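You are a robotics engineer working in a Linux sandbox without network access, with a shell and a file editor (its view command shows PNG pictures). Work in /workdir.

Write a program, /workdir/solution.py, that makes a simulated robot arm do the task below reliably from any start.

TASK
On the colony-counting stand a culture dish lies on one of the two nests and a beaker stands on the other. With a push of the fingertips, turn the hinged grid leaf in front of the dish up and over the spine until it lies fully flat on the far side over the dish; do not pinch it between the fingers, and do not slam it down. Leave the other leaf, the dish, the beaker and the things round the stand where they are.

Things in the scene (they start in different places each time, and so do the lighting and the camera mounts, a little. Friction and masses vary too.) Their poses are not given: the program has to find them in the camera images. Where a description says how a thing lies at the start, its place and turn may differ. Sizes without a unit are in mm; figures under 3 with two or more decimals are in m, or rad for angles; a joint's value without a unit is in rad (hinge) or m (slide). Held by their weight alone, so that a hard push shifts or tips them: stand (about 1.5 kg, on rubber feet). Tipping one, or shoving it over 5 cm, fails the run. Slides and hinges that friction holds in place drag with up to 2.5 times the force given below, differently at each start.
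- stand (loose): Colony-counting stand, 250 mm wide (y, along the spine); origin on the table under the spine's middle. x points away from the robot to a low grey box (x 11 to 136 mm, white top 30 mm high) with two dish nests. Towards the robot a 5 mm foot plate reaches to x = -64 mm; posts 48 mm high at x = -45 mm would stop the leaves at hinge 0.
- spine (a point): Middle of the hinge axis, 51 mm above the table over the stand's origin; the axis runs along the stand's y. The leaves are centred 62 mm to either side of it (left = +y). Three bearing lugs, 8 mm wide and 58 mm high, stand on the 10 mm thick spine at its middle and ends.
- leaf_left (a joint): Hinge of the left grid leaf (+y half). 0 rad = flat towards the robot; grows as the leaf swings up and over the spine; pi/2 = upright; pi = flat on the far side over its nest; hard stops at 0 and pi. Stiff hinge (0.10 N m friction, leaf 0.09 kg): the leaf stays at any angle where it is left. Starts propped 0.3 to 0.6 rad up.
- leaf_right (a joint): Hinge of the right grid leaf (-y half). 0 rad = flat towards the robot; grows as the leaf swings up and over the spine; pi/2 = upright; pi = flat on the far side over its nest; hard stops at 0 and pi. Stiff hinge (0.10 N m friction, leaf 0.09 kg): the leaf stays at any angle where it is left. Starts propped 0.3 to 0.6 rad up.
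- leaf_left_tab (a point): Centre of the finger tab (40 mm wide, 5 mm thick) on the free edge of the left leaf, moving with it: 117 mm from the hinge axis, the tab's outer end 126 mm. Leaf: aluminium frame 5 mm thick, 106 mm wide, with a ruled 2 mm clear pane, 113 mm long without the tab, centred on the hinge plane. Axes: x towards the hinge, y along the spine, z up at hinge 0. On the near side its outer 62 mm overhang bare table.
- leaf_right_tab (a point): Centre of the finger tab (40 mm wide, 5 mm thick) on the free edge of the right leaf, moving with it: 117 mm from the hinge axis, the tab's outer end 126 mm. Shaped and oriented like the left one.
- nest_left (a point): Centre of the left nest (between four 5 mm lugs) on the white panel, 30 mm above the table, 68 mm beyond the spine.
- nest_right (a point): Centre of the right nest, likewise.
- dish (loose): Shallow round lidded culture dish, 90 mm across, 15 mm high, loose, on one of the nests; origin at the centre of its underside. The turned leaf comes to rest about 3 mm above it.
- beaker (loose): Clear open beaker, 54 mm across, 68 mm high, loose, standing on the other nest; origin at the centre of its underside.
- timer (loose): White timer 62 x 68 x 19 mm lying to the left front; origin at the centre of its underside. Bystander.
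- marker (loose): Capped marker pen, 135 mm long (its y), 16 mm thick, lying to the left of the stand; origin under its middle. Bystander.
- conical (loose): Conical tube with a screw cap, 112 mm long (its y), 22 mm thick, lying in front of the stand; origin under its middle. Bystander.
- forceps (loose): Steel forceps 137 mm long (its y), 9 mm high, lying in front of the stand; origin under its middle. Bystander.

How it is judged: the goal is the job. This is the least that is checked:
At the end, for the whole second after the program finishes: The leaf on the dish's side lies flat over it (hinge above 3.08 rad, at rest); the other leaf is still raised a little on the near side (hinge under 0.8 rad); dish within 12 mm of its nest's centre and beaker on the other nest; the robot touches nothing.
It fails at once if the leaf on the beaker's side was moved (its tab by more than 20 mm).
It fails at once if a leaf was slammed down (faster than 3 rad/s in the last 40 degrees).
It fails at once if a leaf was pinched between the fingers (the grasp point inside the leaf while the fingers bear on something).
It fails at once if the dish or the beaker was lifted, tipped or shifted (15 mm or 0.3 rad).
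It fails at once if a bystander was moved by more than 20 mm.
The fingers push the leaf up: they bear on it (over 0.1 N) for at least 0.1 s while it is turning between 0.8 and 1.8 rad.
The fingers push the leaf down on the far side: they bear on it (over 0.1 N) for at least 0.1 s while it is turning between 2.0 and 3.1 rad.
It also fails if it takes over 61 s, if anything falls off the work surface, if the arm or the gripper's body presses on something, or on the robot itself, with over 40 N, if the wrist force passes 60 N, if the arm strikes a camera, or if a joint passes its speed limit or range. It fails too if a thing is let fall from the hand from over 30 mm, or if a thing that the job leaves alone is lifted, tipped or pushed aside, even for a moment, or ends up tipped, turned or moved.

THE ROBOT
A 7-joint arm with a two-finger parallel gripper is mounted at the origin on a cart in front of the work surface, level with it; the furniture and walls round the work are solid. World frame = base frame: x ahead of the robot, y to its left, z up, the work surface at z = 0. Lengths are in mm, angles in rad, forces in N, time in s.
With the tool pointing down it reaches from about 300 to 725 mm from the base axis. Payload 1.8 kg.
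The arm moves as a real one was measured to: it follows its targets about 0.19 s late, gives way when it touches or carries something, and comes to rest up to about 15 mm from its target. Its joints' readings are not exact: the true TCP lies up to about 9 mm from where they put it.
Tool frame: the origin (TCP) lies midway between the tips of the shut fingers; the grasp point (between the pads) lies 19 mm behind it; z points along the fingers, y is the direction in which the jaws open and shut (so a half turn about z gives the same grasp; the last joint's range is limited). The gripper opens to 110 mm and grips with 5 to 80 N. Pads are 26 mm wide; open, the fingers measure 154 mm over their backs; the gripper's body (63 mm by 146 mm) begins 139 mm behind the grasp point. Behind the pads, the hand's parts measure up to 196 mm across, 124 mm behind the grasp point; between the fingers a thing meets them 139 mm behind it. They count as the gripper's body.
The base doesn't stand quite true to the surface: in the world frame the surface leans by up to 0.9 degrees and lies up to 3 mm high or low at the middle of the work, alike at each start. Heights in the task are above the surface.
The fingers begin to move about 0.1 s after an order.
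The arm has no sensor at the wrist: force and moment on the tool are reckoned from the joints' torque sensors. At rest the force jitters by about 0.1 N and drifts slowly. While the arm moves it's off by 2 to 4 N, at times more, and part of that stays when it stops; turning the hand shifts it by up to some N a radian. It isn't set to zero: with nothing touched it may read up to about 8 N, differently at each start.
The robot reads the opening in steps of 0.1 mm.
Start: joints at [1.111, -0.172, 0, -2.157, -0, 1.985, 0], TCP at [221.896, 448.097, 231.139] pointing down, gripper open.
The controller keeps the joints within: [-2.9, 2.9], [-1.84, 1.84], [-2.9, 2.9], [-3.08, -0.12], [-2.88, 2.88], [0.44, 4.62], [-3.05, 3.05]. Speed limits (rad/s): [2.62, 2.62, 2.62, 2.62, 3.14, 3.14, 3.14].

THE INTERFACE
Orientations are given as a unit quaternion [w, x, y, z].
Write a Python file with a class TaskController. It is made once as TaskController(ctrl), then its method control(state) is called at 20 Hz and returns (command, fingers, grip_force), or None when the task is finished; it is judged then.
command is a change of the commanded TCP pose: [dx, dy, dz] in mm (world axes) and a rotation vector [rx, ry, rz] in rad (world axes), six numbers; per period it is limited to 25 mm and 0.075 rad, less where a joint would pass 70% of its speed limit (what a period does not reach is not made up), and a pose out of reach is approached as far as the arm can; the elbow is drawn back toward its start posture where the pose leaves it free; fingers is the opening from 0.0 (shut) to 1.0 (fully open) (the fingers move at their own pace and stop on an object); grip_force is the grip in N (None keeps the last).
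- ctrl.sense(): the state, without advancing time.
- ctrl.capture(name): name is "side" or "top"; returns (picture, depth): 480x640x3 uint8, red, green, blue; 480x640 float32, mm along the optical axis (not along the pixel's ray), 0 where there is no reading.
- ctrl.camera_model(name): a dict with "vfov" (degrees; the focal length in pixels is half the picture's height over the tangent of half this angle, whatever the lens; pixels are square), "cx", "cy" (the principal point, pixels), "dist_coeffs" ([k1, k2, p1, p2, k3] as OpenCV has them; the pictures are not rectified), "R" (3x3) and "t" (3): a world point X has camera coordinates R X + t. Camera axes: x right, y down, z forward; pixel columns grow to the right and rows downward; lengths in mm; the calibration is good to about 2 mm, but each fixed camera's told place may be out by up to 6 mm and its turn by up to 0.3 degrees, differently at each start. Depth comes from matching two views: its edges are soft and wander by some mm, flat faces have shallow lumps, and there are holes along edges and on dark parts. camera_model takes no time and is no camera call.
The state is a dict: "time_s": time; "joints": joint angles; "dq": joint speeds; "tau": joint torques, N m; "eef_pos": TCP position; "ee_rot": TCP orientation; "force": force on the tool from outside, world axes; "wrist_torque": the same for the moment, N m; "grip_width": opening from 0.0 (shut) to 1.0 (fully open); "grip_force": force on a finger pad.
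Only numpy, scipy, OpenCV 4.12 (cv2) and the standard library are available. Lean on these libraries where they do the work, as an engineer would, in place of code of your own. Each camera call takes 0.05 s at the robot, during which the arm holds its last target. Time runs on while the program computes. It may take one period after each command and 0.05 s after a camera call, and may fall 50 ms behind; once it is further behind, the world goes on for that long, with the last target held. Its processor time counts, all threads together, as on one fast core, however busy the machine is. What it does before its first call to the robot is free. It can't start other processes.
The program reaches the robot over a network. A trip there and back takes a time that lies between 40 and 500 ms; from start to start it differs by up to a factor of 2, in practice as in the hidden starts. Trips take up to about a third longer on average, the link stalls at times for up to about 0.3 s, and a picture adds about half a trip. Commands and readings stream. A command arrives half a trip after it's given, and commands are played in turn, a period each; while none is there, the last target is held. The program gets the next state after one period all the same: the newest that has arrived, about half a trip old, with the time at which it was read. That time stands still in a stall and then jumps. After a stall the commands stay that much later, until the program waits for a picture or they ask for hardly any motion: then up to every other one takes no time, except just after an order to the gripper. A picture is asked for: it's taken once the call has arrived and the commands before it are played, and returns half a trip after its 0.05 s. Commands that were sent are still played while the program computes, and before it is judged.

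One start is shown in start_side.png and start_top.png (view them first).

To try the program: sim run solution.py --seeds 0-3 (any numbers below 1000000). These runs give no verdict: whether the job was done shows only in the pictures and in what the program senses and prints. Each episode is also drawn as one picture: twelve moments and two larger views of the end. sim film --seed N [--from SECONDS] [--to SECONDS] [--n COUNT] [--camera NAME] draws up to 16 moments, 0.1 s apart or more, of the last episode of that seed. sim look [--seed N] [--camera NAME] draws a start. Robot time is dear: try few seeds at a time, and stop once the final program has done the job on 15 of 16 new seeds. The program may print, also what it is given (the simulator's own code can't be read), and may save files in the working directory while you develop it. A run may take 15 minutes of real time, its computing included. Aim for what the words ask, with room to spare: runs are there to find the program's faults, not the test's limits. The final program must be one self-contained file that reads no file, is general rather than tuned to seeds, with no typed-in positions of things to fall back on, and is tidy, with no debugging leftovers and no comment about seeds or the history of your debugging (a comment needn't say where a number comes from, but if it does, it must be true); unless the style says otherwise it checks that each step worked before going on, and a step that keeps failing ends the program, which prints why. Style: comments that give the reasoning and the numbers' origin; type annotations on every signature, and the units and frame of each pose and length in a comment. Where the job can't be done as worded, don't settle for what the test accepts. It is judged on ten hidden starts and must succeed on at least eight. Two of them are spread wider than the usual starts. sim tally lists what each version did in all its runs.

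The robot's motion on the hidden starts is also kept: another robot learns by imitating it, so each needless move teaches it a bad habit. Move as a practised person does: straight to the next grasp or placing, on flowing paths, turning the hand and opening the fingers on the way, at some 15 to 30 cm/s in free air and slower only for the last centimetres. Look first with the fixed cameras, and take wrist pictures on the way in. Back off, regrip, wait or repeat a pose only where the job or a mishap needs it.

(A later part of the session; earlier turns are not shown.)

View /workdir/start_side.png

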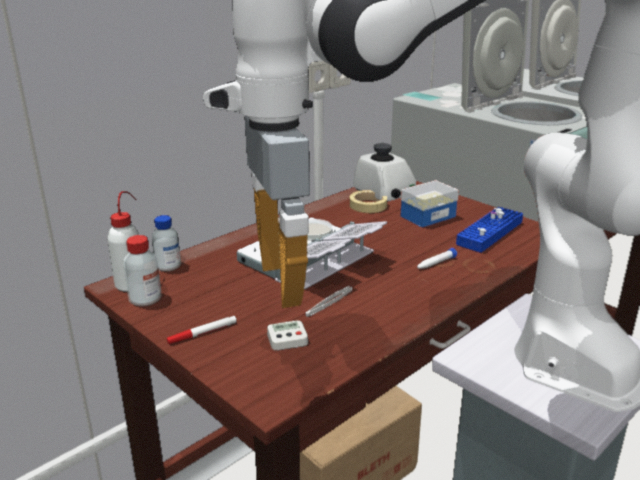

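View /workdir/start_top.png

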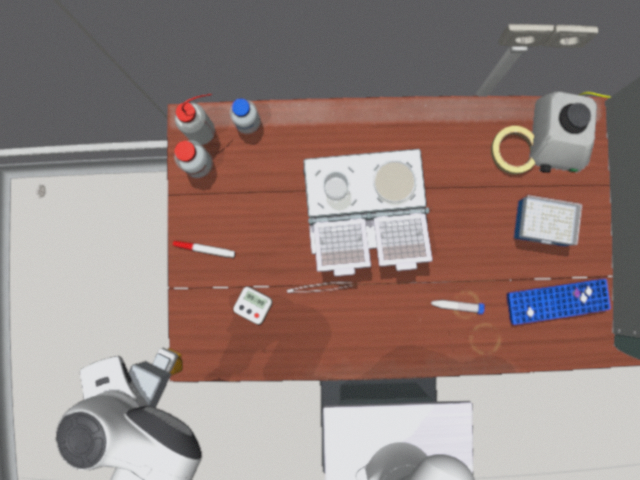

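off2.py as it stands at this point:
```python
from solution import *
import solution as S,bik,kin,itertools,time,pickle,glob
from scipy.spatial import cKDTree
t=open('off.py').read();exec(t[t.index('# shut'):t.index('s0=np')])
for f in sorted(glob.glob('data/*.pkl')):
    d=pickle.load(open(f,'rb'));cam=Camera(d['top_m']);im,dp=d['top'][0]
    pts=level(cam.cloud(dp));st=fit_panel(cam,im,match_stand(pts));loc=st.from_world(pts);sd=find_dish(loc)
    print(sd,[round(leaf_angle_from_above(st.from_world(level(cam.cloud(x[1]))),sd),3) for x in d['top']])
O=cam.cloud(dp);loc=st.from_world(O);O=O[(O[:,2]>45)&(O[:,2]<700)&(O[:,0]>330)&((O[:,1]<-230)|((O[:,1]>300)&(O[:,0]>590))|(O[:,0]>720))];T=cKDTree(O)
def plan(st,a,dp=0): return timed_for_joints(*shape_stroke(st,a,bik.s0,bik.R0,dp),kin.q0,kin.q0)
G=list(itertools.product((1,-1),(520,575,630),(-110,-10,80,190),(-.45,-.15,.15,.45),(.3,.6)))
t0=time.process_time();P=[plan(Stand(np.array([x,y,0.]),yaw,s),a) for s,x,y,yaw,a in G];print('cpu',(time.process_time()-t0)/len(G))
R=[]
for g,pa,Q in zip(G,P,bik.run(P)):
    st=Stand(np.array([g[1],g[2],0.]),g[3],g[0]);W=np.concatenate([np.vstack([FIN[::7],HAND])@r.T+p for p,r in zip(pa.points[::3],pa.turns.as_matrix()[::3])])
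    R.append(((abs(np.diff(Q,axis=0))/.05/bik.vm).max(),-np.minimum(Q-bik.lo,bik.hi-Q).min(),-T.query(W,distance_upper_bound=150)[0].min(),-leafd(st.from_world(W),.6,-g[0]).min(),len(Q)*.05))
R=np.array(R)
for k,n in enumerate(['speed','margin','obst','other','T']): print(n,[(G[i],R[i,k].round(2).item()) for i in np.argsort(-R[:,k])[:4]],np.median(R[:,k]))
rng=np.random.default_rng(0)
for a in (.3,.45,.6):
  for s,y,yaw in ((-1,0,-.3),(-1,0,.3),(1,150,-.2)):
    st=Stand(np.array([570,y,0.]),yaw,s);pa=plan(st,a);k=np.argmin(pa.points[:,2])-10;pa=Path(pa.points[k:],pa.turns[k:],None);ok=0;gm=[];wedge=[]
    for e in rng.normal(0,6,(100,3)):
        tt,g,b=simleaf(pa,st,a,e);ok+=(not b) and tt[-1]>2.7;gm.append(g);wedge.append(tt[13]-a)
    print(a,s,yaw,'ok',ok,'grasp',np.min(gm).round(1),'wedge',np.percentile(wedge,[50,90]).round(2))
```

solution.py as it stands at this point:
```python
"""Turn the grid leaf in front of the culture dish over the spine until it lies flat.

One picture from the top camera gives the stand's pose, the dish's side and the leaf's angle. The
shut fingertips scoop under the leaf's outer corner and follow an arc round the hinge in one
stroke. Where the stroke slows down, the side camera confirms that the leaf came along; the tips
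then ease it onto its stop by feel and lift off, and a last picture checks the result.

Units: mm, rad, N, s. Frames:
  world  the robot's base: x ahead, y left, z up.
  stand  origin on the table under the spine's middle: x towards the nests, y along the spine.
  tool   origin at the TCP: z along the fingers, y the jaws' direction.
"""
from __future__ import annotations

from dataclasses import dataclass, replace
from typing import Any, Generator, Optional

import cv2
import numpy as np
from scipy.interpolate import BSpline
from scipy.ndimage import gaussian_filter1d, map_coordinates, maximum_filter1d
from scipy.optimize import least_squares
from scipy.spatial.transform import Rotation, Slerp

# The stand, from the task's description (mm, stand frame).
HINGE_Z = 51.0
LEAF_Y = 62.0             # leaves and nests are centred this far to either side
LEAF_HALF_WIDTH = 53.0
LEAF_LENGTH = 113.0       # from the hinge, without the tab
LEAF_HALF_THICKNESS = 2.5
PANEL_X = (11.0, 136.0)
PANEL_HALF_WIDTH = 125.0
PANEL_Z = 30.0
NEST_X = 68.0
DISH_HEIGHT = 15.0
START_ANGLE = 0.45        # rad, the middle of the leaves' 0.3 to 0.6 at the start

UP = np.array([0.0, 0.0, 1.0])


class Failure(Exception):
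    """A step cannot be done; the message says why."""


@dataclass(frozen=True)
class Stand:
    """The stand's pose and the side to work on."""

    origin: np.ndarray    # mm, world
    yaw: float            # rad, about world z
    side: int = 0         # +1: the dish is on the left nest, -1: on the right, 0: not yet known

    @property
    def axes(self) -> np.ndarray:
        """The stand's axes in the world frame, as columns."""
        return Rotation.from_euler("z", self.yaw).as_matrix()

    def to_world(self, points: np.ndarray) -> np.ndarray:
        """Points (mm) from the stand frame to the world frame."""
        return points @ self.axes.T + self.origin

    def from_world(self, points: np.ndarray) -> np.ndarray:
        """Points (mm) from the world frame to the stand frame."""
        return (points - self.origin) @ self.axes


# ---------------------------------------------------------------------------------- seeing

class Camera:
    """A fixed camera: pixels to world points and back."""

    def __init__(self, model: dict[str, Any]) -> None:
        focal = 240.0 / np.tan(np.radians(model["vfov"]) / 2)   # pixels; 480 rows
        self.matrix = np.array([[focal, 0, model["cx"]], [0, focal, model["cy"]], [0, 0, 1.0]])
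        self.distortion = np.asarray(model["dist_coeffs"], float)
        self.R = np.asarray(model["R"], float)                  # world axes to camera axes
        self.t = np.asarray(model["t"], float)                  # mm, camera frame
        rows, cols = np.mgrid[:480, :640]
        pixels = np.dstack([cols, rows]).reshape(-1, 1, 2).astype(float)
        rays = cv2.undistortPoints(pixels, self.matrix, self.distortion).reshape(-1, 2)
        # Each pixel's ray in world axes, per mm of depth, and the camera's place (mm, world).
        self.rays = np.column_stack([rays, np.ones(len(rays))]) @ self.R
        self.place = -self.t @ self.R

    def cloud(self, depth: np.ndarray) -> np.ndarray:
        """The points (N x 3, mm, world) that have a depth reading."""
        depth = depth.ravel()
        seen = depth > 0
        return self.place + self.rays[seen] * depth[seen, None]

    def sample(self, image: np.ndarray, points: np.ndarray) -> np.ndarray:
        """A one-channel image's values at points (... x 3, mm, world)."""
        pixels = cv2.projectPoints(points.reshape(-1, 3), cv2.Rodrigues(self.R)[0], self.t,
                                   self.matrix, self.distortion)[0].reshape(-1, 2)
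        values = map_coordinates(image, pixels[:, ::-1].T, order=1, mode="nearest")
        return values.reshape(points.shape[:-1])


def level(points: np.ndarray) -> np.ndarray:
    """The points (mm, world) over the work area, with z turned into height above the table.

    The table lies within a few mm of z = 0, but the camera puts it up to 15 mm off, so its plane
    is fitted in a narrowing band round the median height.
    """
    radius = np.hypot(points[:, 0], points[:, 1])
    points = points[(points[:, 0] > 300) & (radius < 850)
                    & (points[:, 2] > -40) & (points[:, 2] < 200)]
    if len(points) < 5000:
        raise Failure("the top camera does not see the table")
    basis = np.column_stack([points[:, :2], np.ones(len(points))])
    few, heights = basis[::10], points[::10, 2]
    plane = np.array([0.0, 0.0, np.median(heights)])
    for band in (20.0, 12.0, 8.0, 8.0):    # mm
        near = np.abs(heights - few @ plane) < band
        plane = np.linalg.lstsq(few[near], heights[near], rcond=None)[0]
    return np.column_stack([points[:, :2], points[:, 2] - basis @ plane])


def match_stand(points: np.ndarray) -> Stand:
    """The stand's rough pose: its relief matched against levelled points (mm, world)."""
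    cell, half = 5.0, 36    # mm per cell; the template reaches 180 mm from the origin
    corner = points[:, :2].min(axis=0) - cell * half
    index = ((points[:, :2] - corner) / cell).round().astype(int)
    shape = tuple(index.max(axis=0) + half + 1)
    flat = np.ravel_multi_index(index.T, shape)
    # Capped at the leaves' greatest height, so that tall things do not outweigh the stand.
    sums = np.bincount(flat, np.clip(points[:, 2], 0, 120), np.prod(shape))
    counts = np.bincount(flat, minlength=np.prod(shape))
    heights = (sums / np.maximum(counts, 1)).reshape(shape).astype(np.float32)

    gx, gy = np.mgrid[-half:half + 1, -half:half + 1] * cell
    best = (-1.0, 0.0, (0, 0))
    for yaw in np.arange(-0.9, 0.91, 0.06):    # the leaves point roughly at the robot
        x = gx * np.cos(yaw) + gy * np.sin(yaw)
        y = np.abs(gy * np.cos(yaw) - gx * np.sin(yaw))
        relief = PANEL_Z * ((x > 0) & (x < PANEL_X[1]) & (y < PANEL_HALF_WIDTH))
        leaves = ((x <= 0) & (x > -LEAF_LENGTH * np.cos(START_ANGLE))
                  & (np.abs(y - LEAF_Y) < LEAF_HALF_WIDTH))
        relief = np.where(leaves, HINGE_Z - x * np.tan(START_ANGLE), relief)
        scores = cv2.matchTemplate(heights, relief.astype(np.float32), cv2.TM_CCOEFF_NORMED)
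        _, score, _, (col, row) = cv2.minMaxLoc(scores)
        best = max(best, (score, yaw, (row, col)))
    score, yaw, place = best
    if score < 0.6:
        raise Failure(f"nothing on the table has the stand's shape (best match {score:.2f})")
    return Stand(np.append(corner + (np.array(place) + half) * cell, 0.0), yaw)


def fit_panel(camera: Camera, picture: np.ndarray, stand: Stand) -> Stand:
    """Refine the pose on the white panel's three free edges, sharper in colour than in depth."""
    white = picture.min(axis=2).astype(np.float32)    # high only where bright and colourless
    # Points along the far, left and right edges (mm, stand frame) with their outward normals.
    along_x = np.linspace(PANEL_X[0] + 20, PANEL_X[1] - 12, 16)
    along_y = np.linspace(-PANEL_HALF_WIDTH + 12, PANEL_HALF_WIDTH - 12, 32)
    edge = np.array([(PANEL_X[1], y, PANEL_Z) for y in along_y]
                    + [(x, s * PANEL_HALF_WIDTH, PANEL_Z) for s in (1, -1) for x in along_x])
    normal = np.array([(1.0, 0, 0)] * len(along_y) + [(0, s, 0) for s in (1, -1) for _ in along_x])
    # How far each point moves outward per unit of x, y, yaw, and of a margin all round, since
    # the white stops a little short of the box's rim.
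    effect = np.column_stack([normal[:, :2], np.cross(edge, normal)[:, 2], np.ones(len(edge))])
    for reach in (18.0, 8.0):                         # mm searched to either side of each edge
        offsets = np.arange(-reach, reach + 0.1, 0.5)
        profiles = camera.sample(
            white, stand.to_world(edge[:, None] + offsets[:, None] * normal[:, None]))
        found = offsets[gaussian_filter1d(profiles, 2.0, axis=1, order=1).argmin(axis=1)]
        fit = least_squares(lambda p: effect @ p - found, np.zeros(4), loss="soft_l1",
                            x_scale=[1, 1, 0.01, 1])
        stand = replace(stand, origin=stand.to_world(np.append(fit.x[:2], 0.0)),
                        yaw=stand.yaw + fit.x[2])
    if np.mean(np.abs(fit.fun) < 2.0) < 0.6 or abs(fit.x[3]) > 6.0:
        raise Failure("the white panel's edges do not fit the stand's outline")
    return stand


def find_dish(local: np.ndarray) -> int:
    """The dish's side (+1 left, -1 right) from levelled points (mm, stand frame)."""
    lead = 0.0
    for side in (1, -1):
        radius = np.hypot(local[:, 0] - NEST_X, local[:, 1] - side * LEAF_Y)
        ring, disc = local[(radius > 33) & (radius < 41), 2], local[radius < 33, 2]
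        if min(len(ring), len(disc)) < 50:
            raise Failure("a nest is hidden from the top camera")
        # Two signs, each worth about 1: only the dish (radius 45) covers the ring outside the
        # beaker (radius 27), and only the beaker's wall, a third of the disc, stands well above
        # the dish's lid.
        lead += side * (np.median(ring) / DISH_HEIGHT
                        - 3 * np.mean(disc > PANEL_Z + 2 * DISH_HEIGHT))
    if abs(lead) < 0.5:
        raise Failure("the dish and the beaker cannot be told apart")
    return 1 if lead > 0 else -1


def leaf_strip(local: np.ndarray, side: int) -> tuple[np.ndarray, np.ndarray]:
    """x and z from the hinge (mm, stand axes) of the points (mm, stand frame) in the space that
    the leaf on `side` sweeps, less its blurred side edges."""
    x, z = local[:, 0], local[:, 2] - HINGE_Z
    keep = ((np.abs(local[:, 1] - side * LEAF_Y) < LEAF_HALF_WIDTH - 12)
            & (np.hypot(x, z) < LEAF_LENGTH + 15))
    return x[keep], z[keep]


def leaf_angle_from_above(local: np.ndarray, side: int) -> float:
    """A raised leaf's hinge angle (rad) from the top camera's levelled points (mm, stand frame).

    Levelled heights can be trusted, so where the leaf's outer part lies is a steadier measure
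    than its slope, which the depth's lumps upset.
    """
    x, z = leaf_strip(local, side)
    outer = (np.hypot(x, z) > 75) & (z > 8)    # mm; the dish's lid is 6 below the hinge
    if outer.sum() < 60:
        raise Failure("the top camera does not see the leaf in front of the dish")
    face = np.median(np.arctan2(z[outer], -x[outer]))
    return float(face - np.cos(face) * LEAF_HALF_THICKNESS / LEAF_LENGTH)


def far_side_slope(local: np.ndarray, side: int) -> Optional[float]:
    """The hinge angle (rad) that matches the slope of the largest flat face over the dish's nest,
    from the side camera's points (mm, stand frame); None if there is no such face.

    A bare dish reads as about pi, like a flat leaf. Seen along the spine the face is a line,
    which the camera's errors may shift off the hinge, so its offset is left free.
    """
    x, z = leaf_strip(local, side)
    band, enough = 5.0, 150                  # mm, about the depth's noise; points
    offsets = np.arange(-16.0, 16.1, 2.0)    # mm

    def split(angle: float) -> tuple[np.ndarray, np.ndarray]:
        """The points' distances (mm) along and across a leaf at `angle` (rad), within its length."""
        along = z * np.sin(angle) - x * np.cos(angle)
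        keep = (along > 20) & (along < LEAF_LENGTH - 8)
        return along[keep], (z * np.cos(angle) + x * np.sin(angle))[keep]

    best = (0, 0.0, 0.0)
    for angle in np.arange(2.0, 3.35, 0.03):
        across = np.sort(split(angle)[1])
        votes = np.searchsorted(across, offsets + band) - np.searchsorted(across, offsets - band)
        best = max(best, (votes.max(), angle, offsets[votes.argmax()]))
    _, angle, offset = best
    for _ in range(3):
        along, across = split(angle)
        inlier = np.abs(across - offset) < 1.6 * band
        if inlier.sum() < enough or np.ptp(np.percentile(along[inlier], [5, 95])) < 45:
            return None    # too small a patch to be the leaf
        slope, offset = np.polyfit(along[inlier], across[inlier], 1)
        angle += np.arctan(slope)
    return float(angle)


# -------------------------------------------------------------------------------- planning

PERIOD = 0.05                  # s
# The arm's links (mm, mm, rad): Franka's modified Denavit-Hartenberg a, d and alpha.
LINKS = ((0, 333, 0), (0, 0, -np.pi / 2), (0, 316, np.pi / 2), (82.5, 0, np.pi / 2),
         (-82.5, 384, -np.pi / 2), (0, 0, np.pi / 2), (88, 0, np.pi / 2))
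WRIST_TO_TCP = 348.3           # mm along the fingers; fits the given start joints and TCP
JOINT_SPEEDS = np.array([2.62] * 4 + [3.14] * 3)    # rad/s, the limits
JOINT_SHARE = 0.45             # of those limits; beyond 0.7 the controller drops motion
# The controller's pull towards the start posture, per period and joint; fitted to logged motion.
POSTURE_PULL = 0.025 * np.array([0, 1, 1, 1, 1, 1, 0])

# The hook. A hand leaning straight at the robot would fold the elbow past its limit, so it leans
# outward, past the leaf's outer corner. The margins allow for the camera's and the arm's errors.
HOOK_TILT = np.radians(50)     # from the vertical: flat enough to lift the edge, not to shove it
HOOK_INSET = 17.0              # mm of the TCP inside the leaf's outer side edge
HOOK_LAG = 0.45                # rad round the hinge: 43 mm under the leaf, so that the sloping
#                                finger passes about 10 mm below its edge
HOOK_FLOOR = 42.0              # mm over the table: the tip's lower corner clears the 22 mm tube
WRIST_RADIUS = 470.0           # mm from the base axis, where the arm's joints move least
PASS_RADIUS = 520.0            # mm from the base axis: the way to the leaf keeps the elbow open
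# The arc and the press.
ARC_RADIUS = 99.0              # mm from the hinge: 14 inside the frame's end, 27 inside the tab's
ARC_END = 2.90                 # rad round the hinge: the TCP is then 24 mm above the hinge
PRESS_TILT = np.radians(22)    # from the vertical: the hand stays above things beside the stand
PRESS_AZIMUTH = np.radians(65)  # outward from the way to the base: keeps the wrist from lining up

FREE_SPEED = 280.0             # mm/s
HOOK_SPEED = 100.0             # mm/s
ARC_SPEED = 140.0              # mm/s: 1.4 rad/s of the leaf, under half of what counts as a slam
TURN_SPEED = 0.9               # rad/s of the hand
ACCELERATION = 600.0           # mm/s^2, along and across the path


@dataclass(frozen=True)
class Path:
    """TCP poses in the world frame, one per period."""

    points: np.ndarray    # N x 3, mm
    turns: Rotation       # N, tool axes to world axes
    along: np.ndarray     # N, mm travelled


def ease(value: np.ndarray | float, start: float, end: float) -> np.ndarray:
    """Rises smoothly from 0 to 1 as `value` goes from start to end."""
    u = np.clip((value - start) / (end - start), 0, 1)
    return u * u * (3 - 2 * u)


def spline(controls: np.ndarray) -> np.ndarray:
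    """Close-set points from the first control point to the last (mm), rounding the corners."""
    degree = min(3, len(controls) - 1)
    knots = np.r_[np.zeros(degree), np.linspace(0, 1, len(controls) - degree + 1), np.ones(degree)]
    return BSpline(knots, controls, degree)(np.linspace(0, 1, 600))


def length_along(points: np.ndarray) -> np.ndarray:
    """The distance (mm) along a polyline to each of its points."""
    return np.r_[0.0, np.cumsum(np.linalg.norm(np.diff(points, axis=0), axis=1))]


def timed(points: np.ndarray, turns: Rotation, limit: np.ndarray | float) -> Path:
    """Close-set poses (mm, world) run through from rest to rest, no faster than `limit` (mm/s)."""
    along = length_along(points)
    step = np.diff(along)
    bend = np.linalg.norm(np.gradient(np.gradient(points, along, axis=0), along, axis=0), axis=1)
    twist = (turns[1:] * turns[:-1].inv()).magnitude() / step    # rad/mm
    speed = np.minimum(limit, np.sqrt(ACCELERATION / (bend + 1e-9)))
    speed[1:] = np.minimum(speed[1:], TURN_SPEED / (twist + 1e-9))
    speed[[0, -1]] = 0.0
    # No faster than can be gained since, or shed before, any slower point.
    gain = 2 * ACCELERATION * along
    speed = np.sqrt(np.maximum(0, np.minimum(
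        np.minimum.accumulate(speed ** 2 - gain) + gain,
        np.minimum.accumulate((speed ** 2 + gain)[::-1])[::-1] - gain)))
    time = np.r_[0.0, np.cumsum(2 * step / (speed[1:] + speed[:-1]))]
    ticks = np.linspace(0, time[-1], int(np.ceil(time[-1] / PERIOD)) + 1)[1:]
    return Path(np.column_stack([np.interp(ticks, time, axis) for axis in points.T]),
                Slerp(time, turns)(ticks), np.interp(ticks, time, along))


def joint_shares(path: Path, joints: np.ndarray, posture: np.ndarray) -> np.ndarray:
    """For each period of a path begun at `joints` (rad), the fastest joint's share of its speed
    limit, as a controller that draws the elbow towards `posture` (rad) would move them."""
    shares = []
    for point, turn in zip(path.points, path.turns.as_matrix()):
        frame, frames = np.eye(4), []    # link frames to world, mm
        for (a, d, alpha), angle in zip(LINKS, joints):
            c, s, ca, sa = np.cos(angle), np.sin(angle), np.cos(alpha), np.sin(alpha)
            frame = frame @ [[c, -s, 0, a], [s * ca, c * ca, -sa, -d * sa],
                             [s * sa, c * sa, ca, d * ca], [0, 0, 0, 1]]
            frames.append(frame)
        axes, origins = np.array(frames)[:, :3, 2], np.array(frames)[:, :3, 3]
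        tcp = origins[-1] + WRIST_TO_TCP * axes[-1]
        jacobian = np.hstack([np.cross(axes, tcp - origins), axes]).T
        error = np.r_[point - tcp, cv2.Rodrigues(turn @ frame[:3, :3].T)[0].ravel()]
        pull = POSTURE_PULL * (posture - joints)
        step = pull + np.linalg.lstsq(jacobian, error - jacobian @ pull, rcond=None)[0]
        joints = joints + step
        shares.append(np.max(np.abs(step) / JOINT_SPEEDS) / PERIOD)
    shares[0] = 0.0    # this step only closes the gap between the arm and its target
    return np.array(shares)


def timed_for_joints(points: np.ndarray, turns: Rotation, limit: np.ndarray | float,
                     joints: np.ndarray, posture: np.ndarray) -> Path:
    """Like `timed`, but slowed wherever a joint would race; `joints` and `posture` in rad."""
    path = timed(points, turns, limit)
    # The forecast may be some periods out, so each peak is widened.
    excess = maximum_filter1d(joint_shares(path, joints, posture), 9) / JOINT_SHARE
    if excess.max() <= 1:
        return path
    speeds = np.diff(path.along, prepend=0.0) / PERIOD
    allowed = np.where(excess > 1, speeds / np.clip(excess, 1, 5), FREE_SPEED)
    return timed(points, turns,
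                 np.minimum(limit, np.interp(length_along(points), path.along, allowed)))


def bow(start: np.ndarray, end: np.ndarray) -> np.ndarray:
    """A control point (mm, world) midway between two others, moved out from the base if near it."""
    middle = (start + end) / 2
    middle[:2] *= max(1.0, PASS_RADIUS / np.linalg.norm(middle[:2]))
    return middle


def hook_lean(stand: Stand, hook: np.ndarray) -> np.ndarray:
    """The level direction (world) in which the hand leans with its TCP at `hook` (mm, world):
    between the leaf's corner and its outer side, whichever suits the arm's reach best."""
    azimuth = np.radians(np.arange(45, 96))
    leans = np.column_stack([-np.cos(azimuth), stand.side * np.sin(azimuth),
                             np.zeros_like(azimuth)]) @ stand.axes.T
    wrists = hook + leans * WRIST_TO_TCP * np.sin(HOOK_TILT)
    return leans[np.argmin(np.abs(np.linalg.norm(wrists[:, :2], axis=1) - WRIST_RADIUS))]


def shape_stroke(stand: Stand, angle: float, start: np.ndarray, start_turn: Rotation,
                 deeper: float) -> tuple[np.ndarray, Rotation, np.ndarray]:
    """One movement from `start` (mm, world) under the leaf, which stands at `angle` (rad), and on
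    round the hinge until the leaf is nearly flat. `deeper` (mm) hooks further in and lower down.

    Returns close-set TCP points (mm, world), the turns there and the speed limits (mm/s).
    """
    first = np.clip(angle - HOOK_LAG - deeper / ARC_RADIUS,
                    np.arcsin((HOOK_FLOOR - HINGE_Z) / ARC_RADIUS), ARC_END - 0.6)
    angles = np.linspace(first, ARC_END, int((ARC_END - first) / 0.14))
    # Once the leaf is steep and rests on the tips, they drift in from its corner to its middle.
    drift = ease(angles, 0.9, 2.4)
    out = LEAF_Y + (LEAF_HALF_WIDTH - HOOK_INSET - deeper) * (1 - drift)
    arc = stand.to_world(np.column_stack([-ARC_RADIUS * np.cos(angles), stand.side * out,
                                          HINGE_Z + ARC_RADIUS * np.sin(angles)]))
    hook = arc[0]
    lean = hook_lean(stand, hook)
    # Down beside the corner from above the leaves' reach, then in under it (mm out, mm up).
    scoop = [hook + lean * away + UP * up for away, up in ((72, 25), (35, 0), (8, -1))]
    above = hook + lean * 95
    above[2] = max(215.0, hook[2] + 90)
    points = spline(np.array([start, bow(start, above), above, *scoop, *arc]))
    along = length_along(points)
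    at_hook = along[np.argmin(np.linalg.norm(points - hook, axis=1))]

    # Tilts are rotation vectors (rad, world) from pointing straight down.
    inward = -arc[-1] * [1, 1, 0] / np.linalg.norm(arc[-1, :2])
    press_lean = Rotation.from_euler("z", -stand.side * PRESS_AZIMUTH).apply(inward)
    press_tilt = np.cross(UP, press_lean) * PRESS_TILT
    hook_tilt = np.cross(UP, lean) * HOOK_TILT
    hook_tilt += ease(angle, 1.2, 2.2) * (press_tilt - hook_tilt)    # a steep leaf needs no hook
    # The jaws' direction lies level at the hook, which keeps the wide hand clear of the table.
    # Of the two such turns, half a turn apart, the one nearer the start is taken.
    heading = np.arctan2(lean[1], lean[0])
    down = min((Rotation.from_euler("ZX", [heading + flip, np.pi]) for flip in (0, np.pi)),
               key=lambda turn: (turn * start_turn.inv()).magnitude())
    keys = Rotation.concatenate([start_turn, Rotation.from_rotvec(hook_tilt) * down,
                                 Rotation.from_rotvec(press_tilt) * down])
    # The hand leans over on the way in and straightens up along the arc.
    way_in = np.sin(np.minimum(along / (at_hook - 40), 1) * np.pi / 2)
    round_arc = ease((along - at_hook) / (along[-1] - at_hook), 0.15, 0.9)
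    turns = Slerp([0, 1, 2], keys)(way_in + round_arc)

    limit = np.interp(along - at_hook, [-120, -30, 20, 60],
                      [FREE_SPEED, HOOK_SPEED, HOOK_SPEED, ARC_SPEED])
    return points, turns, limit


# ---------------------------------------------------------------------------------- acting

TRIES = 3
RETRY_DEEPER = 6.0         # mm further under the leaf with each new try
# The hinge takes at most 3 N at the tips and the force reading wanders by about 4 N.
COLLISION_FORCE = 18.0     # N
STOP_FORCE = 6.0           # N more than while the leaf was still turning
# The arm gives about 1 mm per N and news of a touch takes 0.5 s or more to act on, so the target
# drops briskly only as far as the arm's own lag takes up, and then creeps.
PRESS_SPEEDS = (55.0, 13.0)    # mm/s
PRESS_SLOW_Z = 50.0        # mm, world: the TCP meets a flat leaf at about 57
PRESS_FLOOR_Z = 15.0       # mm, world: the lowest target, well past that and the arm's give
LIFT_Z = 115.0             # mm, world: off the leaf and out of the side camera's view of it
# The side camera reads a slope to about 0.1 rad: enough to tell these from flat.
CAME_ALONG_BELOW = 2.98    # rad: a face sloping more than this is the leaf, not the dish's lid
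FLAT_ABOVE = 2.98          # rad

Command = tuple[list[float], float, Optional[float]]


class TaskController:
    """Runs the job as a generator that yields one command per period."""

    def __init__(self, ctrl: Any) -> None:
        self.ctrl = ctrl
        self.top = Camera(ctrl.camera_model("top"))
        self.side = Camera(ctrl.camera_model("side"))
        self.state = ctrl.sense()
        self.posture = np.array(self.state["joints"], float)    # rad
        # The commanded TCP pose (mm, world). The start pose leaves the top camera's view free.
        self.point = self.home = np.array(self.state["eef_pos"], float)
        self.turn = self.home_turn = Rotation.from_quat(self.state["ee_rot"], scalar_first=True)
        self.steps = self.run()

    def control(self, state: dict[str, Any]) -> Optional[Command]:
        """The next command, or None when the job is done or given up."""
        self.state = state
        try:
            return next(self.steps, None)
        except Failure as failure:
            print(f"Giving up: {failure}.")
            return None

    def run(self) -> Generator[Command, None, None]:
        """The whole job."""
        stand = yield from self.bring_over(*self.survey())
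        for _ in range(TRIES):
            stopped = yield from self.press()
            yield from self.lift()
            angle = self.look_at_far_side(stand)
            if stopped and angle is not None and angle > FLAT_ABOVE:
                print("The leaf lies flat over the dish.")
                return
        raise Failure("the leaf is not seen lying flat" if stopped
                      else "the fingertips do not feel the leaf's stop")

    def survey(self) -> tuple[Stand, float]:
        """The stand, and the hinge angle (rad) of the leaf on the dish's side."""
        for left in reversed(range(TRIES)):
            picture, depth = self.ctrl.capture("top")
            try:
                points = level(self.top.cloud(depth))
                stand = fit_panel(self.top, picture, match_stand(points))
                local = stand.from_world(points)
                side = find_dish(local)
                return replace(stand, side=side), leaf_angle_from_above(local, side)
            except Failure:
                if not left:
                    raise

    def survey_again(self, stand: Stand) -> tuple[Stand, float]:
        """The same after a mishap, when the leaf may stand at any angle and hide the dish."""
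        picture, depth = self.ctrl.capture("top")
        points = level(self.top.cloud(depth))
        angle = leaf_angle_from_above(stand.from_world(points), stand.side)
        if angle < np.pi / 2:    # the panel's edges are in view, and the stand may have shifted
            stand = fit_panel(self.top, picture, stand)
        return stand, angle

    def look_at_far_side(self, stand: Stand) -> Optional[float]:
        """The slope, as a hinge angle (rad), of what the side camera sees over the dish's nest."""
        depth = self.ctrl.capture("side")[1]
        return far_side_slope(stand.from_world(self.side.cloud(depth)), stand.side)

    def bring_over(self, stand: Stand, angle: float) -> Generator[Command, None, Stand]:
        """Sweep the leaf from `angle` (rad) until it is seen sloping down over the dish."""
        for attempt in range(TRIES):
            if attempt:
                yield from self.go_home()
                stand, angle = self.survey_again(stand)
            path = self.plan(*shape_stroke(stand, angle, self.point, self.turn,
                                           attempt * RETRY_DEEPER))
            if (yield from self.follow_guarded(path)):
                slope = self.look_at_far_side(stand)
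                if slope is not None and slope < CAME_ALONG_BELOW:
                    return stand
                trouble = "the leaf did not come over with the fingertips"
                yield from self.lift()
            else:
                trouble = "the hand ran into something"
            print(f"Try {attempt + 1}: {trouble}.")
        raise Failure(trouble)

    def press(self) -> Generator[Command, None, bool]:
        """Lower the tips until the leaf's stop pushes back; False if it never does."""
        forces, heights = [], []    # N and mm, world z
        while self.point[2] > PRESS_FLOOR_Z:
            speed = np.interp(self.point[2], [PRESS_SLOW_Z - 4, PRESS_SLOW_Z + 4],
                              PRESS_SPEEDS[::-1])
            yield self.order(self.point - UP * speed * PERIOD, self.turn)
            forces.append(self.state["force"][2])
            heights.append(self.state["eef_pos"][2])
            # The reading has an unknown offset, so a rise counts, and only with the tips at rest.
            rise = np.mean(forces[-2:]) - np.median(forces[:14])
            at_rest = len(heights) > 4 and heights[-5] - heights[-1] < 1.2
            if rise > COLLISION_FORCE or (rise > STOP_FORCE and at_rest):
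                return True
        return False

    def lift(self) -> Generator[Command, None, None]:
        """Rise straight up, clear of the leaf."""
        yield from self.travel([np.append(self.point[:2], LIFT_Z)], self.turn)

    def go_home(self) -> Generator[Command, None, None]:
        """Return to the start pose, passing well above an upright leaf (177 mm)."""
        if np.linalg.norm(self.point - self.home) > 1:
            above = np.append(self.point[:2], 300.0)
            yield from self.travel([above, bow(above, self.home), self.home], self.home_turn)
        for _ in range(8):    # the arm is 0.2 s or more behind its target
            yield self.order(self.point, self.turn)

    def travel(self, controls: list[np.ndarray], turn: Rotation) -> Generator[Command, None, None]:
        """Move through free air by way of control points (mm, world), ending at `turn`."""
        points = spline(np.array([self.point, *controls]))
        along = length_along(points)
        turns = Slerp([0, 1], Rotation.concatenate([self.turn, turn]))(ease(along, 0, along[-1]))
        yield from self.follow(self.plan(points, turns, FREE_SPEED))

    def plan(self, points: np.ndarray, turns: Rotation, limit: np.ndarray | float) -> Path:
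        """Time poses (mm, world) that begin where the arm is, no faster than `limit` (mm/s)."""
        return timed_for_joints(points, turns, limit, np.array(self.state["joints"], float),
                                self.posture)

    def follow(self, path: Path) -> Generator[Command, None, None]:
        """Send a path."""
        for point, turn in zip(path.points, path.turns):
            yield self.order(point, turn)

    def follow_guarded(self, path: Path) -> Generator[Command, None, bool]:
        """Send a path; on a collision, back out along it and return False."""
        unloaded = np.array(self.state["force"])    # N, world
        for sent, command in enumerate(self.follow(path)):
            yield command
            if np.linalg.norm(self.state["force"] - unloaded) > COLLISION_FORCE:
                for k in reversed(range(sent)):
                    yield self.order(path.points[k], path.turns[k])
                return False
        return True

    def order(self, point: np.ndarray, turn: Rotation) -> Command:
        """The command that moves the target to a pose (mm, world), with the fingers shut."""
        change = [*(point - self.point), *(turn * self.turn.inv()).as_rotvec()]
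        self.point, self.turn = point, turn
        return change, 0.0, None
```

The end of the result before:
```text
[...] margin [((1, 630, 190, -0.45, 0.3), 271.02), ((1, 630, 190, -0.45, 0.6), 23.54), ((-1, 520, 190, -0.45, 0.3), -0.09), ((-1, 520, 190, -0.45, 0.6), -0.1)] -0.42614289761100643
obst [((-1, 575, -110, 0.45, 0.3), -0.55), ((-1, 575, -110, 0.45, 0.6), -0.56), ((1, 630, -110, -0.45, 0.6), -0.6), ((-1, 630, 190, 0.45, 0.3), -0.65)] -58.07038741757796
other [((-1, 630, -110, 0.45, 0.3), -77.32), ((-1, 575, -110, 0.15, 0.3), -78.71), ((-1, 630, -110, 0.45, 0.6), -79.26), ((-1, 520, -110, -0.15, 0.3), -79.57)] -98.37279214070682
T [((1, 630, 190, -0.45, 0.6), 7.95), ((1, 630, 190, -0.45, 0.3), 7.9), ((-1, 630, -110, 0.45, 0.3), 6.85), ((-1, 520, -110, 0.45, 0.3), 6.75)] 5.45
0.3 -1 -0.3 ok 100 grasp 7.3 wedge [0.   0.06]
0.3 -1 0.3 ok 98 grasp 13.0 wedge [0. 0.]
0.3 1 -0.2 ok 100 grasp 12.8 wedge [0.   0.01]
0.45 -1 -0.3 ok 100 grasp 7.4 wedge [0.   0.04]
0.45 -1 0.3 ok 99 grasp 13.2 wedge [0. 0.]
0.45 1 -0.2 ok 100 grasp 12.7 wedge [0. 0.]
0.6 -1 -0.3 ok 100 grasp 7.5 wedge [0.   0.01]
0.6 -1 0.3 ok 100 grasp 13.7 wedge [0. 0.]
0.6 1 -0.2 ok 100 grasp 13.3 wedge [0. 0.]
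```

```bash
cd /workdir; python3 - <<'E'
s=open('solution.py').read()
old=s[s.index("    inward = -arc[-1]"):s.index("    hook_tilt = np.cross")]
s=s.replace(old,'''    reach = np.linalg.norm(arc[-1, :2])
    inward = -arc[-1] * [1, 1, 0] / reach
    press_lean = Rotation.from_euler("z", -stand.side * PRESS_AZIMUTH).apply(inward)
    press_tilt = np.cross(UP, press_lean * PRESS_TILT + inward * FAR_TILT * ease(reach, 680, 800))
''')
s=s.replace("\nFREE_SPEED =","FAR_TILT = np.radians(15)      # added towards the base at the edge of the arm's reach\n\nFREE_SPEED =",1).replace("lining up\nFAR","lining up\nFAR")
open('solution.py','w').write(s)
s=open('off2.py').read()
s=s.replace("R.append(","dd,ii=T.query(W,distance_upper_bound=150)\n    if dd.min()<25 and g[4]==.3: print(g,dd.min().round(),O[ii[dd.argmin()]].round())\n    R.append(").split("rng=")[0]
open('off3.py','w').write(s)
E
grep -n -B3 -A3 "^FAR_TILT" solution.py; OMP_NUM_THREADS=1 python3 off3.py | tail -70
```

```text
272-ARC_END = 2.90                 # rad round the hinge: the TCP is then 24 mm above the hinge
273-PRESS_TILT = np.radians(22)    # from the vertical: the hand stays above things beside the stand
274-PRESS_AZIMUTH = np.radians(65)  # outward from the way to the base: keeps the wrist from lining up
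275:FAR_TILT = np.radians(15)      # added towards the base at the edge of the arm's reach
276-
277-FREE_SPEED = 280.0             # mm/s
278-HOOK_SPEED = 100.0             # mm/s
-1 [0.378, 0.392, 0.377]
-1 [0.41, 0.418, 0.406]
-1 [0.531, 0.525, 0.545]
-1 [0.523, 0.509, 0.503]
-1 [0.627, 0.625, 0.625]
1 [0.6, 0.598, 0.61]
cpu 0.014389145921875
(1, 630, -110, -0.45, 0.3) 18.0 [824. -33. 220.]
(1, 630, 190, -0.45, 0.3) 21.0 [664. 430. 132.]
(-1, 520, -110, -0.15, 0.3) 20.0 [ 335. -473.  181.]
(-1, 520, -110, 0.15, 0.3) 2.0 [ 371. -477.  175.]
(-1, 520, -110, 0.45, 0.3) 1.0 [ 449. -480.  191.]
(-1, 520, -10, 0.45, 0.3) 19.0 [ 526. -283.   84.]
(-1, 575, -110, 0.15, 0.3) 1.0 [ 424. -479.  190.]
(-1, 575, -110, 0.45, 0.3) 1.0 [ 491. -315.   68.]
(-1, 575, -10, 0.45, 0.3) 17.0 [ 516. -265.   77.]
(-1, 630, -110, 0.15, 0.3) 1.0 [ 498. -271.   63.]
(-1, 630, -110, 0.45, 0.3) 1.0 [ 502. -475.  166.]
(-1, 630, -10, -0.15, 0.3) 25.0 [ 522. -275.   82.]
(-1, 630, -10, 0.15, 0.3) 18.0 [ 526. -283.   84.]
(-1, 630, -10, 0.45, 0.3) 20.0 [ 566. -271.   78.]
(-1, 630, 80, 0.45, 0.3) 22.0 [829.  12. 219.]
(-1, 630, 190, 0.45, 0.3) 22.0 [829. 118. 217.]
speed [((1, 630, 190, -0.45, 0.3), 1882.52), ((1, 630, 190, -0.45, 0.6), 170.24), ((-1, 630, 190, 0.45, 0.3), 0.45), ((-1, 630, 190, 0.45, 0.6), 0.45)] 0.33394518267474727
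margin [((1, 630, 190, -0.45, 0.3), 496.32), ((1, 630, 190, -0.45, 0.6), 23.54), ((-1, 520, 190, -0.45, 0.3), -0.09), ((-1, 520, 190, -0.45, 0.6), -0.1)] -0.42614289761100643
obst [((-1, 575, -110, 0.45, 0.3), -0.55), ((-1, 575, -110, 0.45, 0.6), -0.56), ((-1, 630, -110, 0.15, 0.6), -0.67), ((-1, 630, -110, 0.45, 0.3), -0.7)] -59.46259825207444
other [((1, 630, 190, -0.45, 0.3), -52.08), ((1, 630, 190, -0.45, 0.6), -52.66), ((-1, 630, -110, 0.45, 0.3), -64.12), ((1, 630, 190, -0.15, 0.3), -64.6)] -98.28360090943679
T [((1, 630, 190, -0.45, 0.6), 7.95), ((1, 630, 190, -0.45, 0.3), 7.9), ((-1, 630, -110, 0.45, 0.3), 6.85), ((-1, 520, -110, 0.45, 0.3), 6.75)] 5.45
```

```bash
cd /workdir; python3 - <<'E'
s=open('solution.py').read()
def rep(a,b):
    global s
    assert s.count(a)==1,a
    s=s.replace(a,b)
rep("from scipy.spatial.transform","from scipy.spatial import KDTree\nfrom scipy.spatial.transform")
rep('''# -------------------------------------------------------------------------------- planning
''','''def surroundings(points: np.ndarray, stand: Stand) -> KDTree:
    """The top camera's points (mm, world) on whatever stands round the stand, walls included."""
    points = points[(points[:, 0] > 320) & (points[:, 2] > 35) & (points[:, 2] < 500)][::3]
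    local = stand.from_world(points)    # the waiting arm is nearer than 320, table noise under 35
    return KDTree(points[(np.abs(local[:, :2]) > PANEL_X[1] + 14).any(axis=1)])


# -------------------------------------------------------------------------------- planning
''')
rep('''
# The hook. A hand''','''# The shut hand and the wrist as balls: centre (mm, tool frame) and radius (mm). The wrist's
# ball is generous, since the arm may join it from any side.
HAND_BALLS = np.array([(0, 0, -40, 20), (0, 0, -80, 28), (0, 0, -120, 35), (0, 0, -180, 42),
                       (0, 50, -180, 42), (0, -50, -180, 42), (0, 0, -240, 55), (0, 0, -335, 110)])
CLEARANCE = 30.0               # mm wanted between those and the surroundings
LEAST_CLEARANCE = 8.0          # mm

# The hook. A hand''')
a=s.index("def hook_lean(");b=s.index("    # Down beside the corner")
s=s[:a]+'''def arc_points(stand: Stand, angle: float, deeper: float) -> np.ndarray:
    """TCP points (mm, world) from under the leaf, which stands at `angle` (rad), round the hinge
    until it is nearly flat. `deeper` (mm) hooks further in and lower down."""
    first = np.clip(angle - HOOK_LAG - deeper / ARC_RADIUS,
                    np.arcsin((HOOK_FLOOR - HINGE_Z) / ARC_RADIUS), ARC_END - 0.6)
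    angles = np.linspace(first, ARC_END, int((ARC_END - first) / 0.14))
    # Once the leaf is steep and rests on the tips, they drift in from its corner to its middle.
    drift = ease(angles, 0.9, 2.4)
    out = LEAF_Y + (LEAF_HALF_WIDTH - HOOK_INSET - deeper) * (1 - drift)
    return stand.to_world(np.column_stack([-ARC_RADIUS * np.cos(angles), stand.side * out,
                                           HINGE_Z + ARC_RADIUS * np.sin(angles)]))


def hook_leans(stand: Stand, hook: np.ndarray) -> np.ndarray:
    """Level directions (world) in which the hand may lean with its TCP at `hook` (mm, world), from
    the leaf's free edge round to its outer side, those that suit the arm's reach best first."""
    azimuth = np.radians(np.arange(10, 96, 5))
    leans = np.column_stack([-np.cos(azimuth), stand.side * np.sin(azimuth),
                             np.zeros_like(azimuth)]) @ stand.axes.T
    radii = np.linalg.norm((hook + leans * WRIST_TO_TCP * np.sin(HOOK_TILT))[:, :2], axis=1)
    misfit = np.abs(radii - WRIST_RADIUS)
    order = np.argsort(misfit)
    return leans[order[radii[order] >= min(LEAST_WRIST_RADIUS, radii.max())]]


def shape_stroke(stand: Stand, angle: float, arc: np.ndarray, lean: np.ndarray, start: np.ndarray,
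                 start_turn: Rotation) -> Stroke:
    """One movement from `start` (mm, world) under the leaf at `angle` (rad), with the hand leaning
    towards `lean` (world), and on along `arc` (mm, world)."""
    hook = arc[0]
'''+s[b:]
rep('''    return points, turns, limit
''','''    return points, turns, limit


def choose_stroke(stand: Stand, angle: float, obstacles: KDTree, start: np.ndarray,
                  start_turn: Rotation, deeper: float) -> Stroke:
    """The handiest stroke from `start` (mm, world) that keeps clear of `obstacles` (mm, world),
    or else the clearest. `angle` (rad) and `deeper` (mm) as for `arc_points`."""
    arc = arc_points(stand, angle, deeper)
    best, widest = None, LEAST_CLEARANCE
    for lean in hook_leans(stand, arc[0]):
        points, turns, limit = shape_stroke(stand, angle, arc, lean, start, start_turn)
        centres = points[::10, None] + HAND_BALLS[:, :3] @ turns[::10].inv().as_matrix()
        gap = np.min(obstacles.query(centres, distance_upper_bound=160)[0] - HAND_BALLS[:, 3])
        if gap > widest:
            best, widest = (points, turns, limit), gap
        if gap >= CLEARANCE:
            break
    if best is None:
        raise Failure("there is no room for the hand beside the leaf")
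    return best
''')
rep('''@dataclass(frozen=True)
class Path:''','''# Close-set TCP points (mm, world), the turns there (tool to world) and the speed limits (mm/s).
Stroke = tuple[np.ndarray, Rotation, np.ndarray]


@dataclass(frozen=True)
class Path:''')
rep("PASS_RADIUS = 520.0 ","LEAST_WRIST_RADIUS = 310.0     # mm from the base axis: any nearer, the elbow nears its limit\nPASS_RADIUS = 520.0 ")
rep('''    def survey(self) -> tuple[Stand, float]:
        """The stand, and the hinge angle (rad) of the leaf on the dish's side."""''','''    def survey(self) -> tuple[Stand, float, KDTree]:
        """The stand, the hinge angle (rad) of the leaf on the dish's side, and the surroundings."""''')
rep('''                points = level(self.top.cloud(depth))
                stand = fit_panel(self.top, picture, match_stand(points))
                local = stand.from_world(points)
                side = find_dish(local)
                return replace(stand, side=side), leaf_angle_from_above(local, side)
''','''                cloud = self.top.cloud(depth)
                points = level(cloud)
                stand = fit_panel(self.top, picture, match_stand(points))
                local = stand.from_world(points)
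                stand = replace(stand, side=find_dish(local))
                return stand, leaf_angle_from_above(local, stand.side), surroundings(cloud, stand)
''')
rep('"""The same after a mishap, when the leaf may stand at any angle and hide the dish."""','"""The stand and the hinge angle (rad) after a mishap, when the leaf may hide the dish."""')
rep('''    def bring_over(self, stand: Stand, angle: float) -> Generator[Command, None, Stand]:''','''    def bring_over(self, stand: Stand, angle: float,
                   obstacles: KDTree) -> Generator[Command, None, Stand]:''')
rep('''shape_stroke(stand, angle, self.point, self.turn,
                                           attempt''','''choose_stroke(stand, angle, obstacles, self.point, self.turn,
                                            attempt''')
rep("reach\n\nFREE","reach\n\nFREE")
open('solution.py','w').write(s)
E
cat > off2.py <<'E'
from solution import *
import solution as S,bik,kin,itertools,time,pickle,glob
t=open('off.py').read().replace('z:98','z:75');exec(t[t.index('# shut'):t.index('s0=np')])
f=sorted(glob.glob('data/*.pkl'))[2]
d=pickle.load(open(f,'rb'));cam=Camera(d['top_m']);im,dp=d['top'][0]
pts=level(cam.cloud(dp));st=fit_panel(cam,im,match_stand(pts))
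T=surroundings(cam.cloud(dp),st);O=T.data;print(len(O),O[(O[:,0]<560)&(O[:,1]>-230)].round()[:20])
def plan(st,a,dp=0): return timed_for_joints(*choose_stroke(st,a,T,bik.s0,bik.R0,dp),kin.q0,kin.q0)
G0=list(itertools.product((1,-1),(520,575,630),(-110,-70,-10,80,190),(-.45,-.15,.15,.3,.45),(.3,.6)));G=[];P=[];cpu=[]
for g in G0:
    s,x,y,yaw,a=g;t0=time.process_time()
    try: P.append(plan(Stand(np.array([x,y,0.]),yaw,s),a));G.append(g)
    except Failure as e: print(g,e)
    cpu.append(time.process_time()-t0)
print('cpu',np.mean(cpu),max(cpu))
R=[]
for g,pa,Q in zip(G,P,bik.run(P)):
    st=Stand(np.array([g[1],g[2],0.]),g[3],g[0]);W=np.concatenate([np.vstack([FIN[::7],HAND])@r.T+p for p,r in zip(pa.points[::3],pa.turns.as_matrix()[::3])])
    F=bik.fk(Q[::3])[3];el,wr=F[:,3,:3,3],F[:,5,:3,3];A=np.concatenate([el+(wr-el)*u for u in (0,.3,.6,1)]+[F[:,6,:3,3]-60*F[:,6,:3,2]])
    dd,ii=T.query(W,distance_upper_bound=150)
    if dd.min()<20: print(g,dd.min().round(),O[ii[dd.argmin()]].round())
    R.append(((abs(np.diff(Q,axis=0))/.05/bik.vm).max(),-np.minimum(Q-bik.lo,bik.hi-Q).min(),-dd.min(),65-T.query(A)[0].min(),-leafd(st.from_world(W),.6,-g[0]).min(),len(Q)*.05))
R=np.array(R)
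for k,n in enumerate(['speed','margin','obst','arm','other','T']): print(n,[(G[i],R[i,k].round(2).item()) for i in np.argsort(-R[:,k])[:5]],np.median(R[:,k]))
rng=np.random.default_rng(0)
for a in (.3,.6):
  for s,y,yaw in ((-1,0,-.3),(-1,0,.3),(-1,-70,.3),(1,150,-.3),(1,0,0)):
    st=Stand(np.array([570,y,0.]),yaw,s);pa=plan(st,a);k=np.argmin(pa.points[:,2])-10;pa=Path(pa.points[k:],pa.turns[k:],None);ok=0;gm=[];wedge=[]
    for e in rng.normal(0,6,(100,3)):
        tt,g,b=simleaf(pa,st,a,e);ok+=(not b) and tt[-1]>2.7;gm.append(g);wedge.append(tt[13]-a)
    z=-pa.turns[10].as_matrix()[:,2]@st.axes
    print(a,s,y,yaw,'az',np.degrees(np.arctan2(abs(z[1]),-z[0])).round(),'ok',ok,'grasp',np.min(gm).round(1),'wedge',np.percentile(wedge,[50,90]).round(2))
E
OMP_NUM_THREADS=1 python3 off2.py
```

```text
21885 []
(-1, 575, -110, 0.45, 0.3) there is no room for the hand beside the leaf
(-1, 575, -110, 0.45, 0.6) there is no room for the hand beside the leaf
(-1, 630, -110, 0.3, 0.3) there is no room for the hand beside the leaf
(-1, 630, -110, 0.3, 0.6) there is no room for the hand beside the leaf
(-1, 630, -110, 0.45, 0.3) there is no room for the hand beside the leaf
(-1, 630, -110, 0.45, 0.6) there is no room for the hand beside the leaf
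(-1, 630, -70, 0.45, 0.3) there is no room for the hand beside the leaf
cpu 0.031541536729999986 0.16167256800000018
(-1, 630, -110, 0.15, 0.3) 15.0 [ 506. -270.   68.]
(-1, 630, -70, 0.45, 0.6) 19.0 [ 526. -274.   76.]
(-1, 630, -10, 0.45, 0.3) 20.0 [ 520. -283.   82.]
speed [((-1, 575, -70, 0.3, 0.6), 0.44), ((-1, 575, -110, 0.3, 0.3), 0.44), ((-1, 520, -10, 0.3, 0.6), 0.44), ((-1, 520, -110, 0.45, 0.6), 0.44), ((-1, 520, -70, 0.3, 0.6), 0.44)] 0.3438433596263564
margin [((-1, 630, -110, 0.15, 0.6), -0.08), ((-1, 630, -110, 0.15, 0.3), -0.09), ((-1, 520, 190, -0.45, 0.3), -0.09), ((-1, 520, 190, -0.45, 0.6), -0.1), ((-1, 575, -110, 0.3, 0.6), -0.12)] -0.4489213182996261
obst [((-1, 630, -110, 0.15, 0.3), -15.13), ((-1, 630, -70, 0.45, 0.6), -19.32), ((-1, 630, -10, 0.45, 0.3), -19.89), ((-1, 575, -110, 0.3, 0.3), -21.15), ((-1, 630, -110, 0.15, 0.6), -22.22)] -77.80285061389046
arm [((-1, 520, -10, -0.15, 0.3), -89.51), ((-1, 630, -70, -0.45, 0.3), -100.78), ((-1, 575, -70, -0.45, 0.3), -100.87), ((-1, 575, -10, 0.15, 0.3), -101.07), ((-1, 630, -70, -0.15, 0.3), -101.09)] -148.77495338963263
other [((-1, 575, -110, 0.3, 0.3), -74.07), ((-1, 520, -110, 0.3, 0.3), -74.52), ((-1, 575, -70, 0.45, 0.3), -74.58), ((-1, 520, -110, 0.45, 0.3), -75.85), ((-1, 575, -70, 0.3, 0.3), -75.94)] -98.36099254758356
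T [((-1, 520, -10, -0.45, 0.3), 6.7), ((-1, 520, -110, 0.45, 0.3), 6.65), ((-1, 520, -110, 0.3, 0.3), 6.6), ((-1, 520, -110, 0.15, 0.3), 6.6), ((-1, 575, -110, 0.15, 0.3), 6.55)] 5.45
0.3 -1 0 -0.3 az 85.0 ok 100 grasp 7.8 wedge [0.   0.08]
0.3 -1 0 0.3 az 35.0 ok 98 grasp 13.3 wedge [0. 0.]
0.3 -1 -70 0.3 az 20.0 ok 100 grasp 12.4 wedge [0.   0.01]
0.3 1 150 -0.3 az 10.0 ok 99 grasp 12.8 wedge [0. 0.]
0.3 1 0 0 az 60.0 ok 99 grasp 12.5 wedge [0.   0.02]
0.6 -1 0 -0.3 az 85.0 ok 100 grasp 7.3 wedge [0. 0.]
0.6 -1 0 0.3 az 35.0 ok 100 grasp 12.9 wedge [0. 0.]
0.6 -1 -70 0.3 az 20.0 ok 99 grasp 13.3 wedge [0. 0.]
0.6 1 150 -0.3 az 10.0 ok 100 grasp 13.2 wedge [0. 0.]
0.6 1 0 0 az 60.0 ok 100 grasp 13.3 wedge [0. 0.]
```

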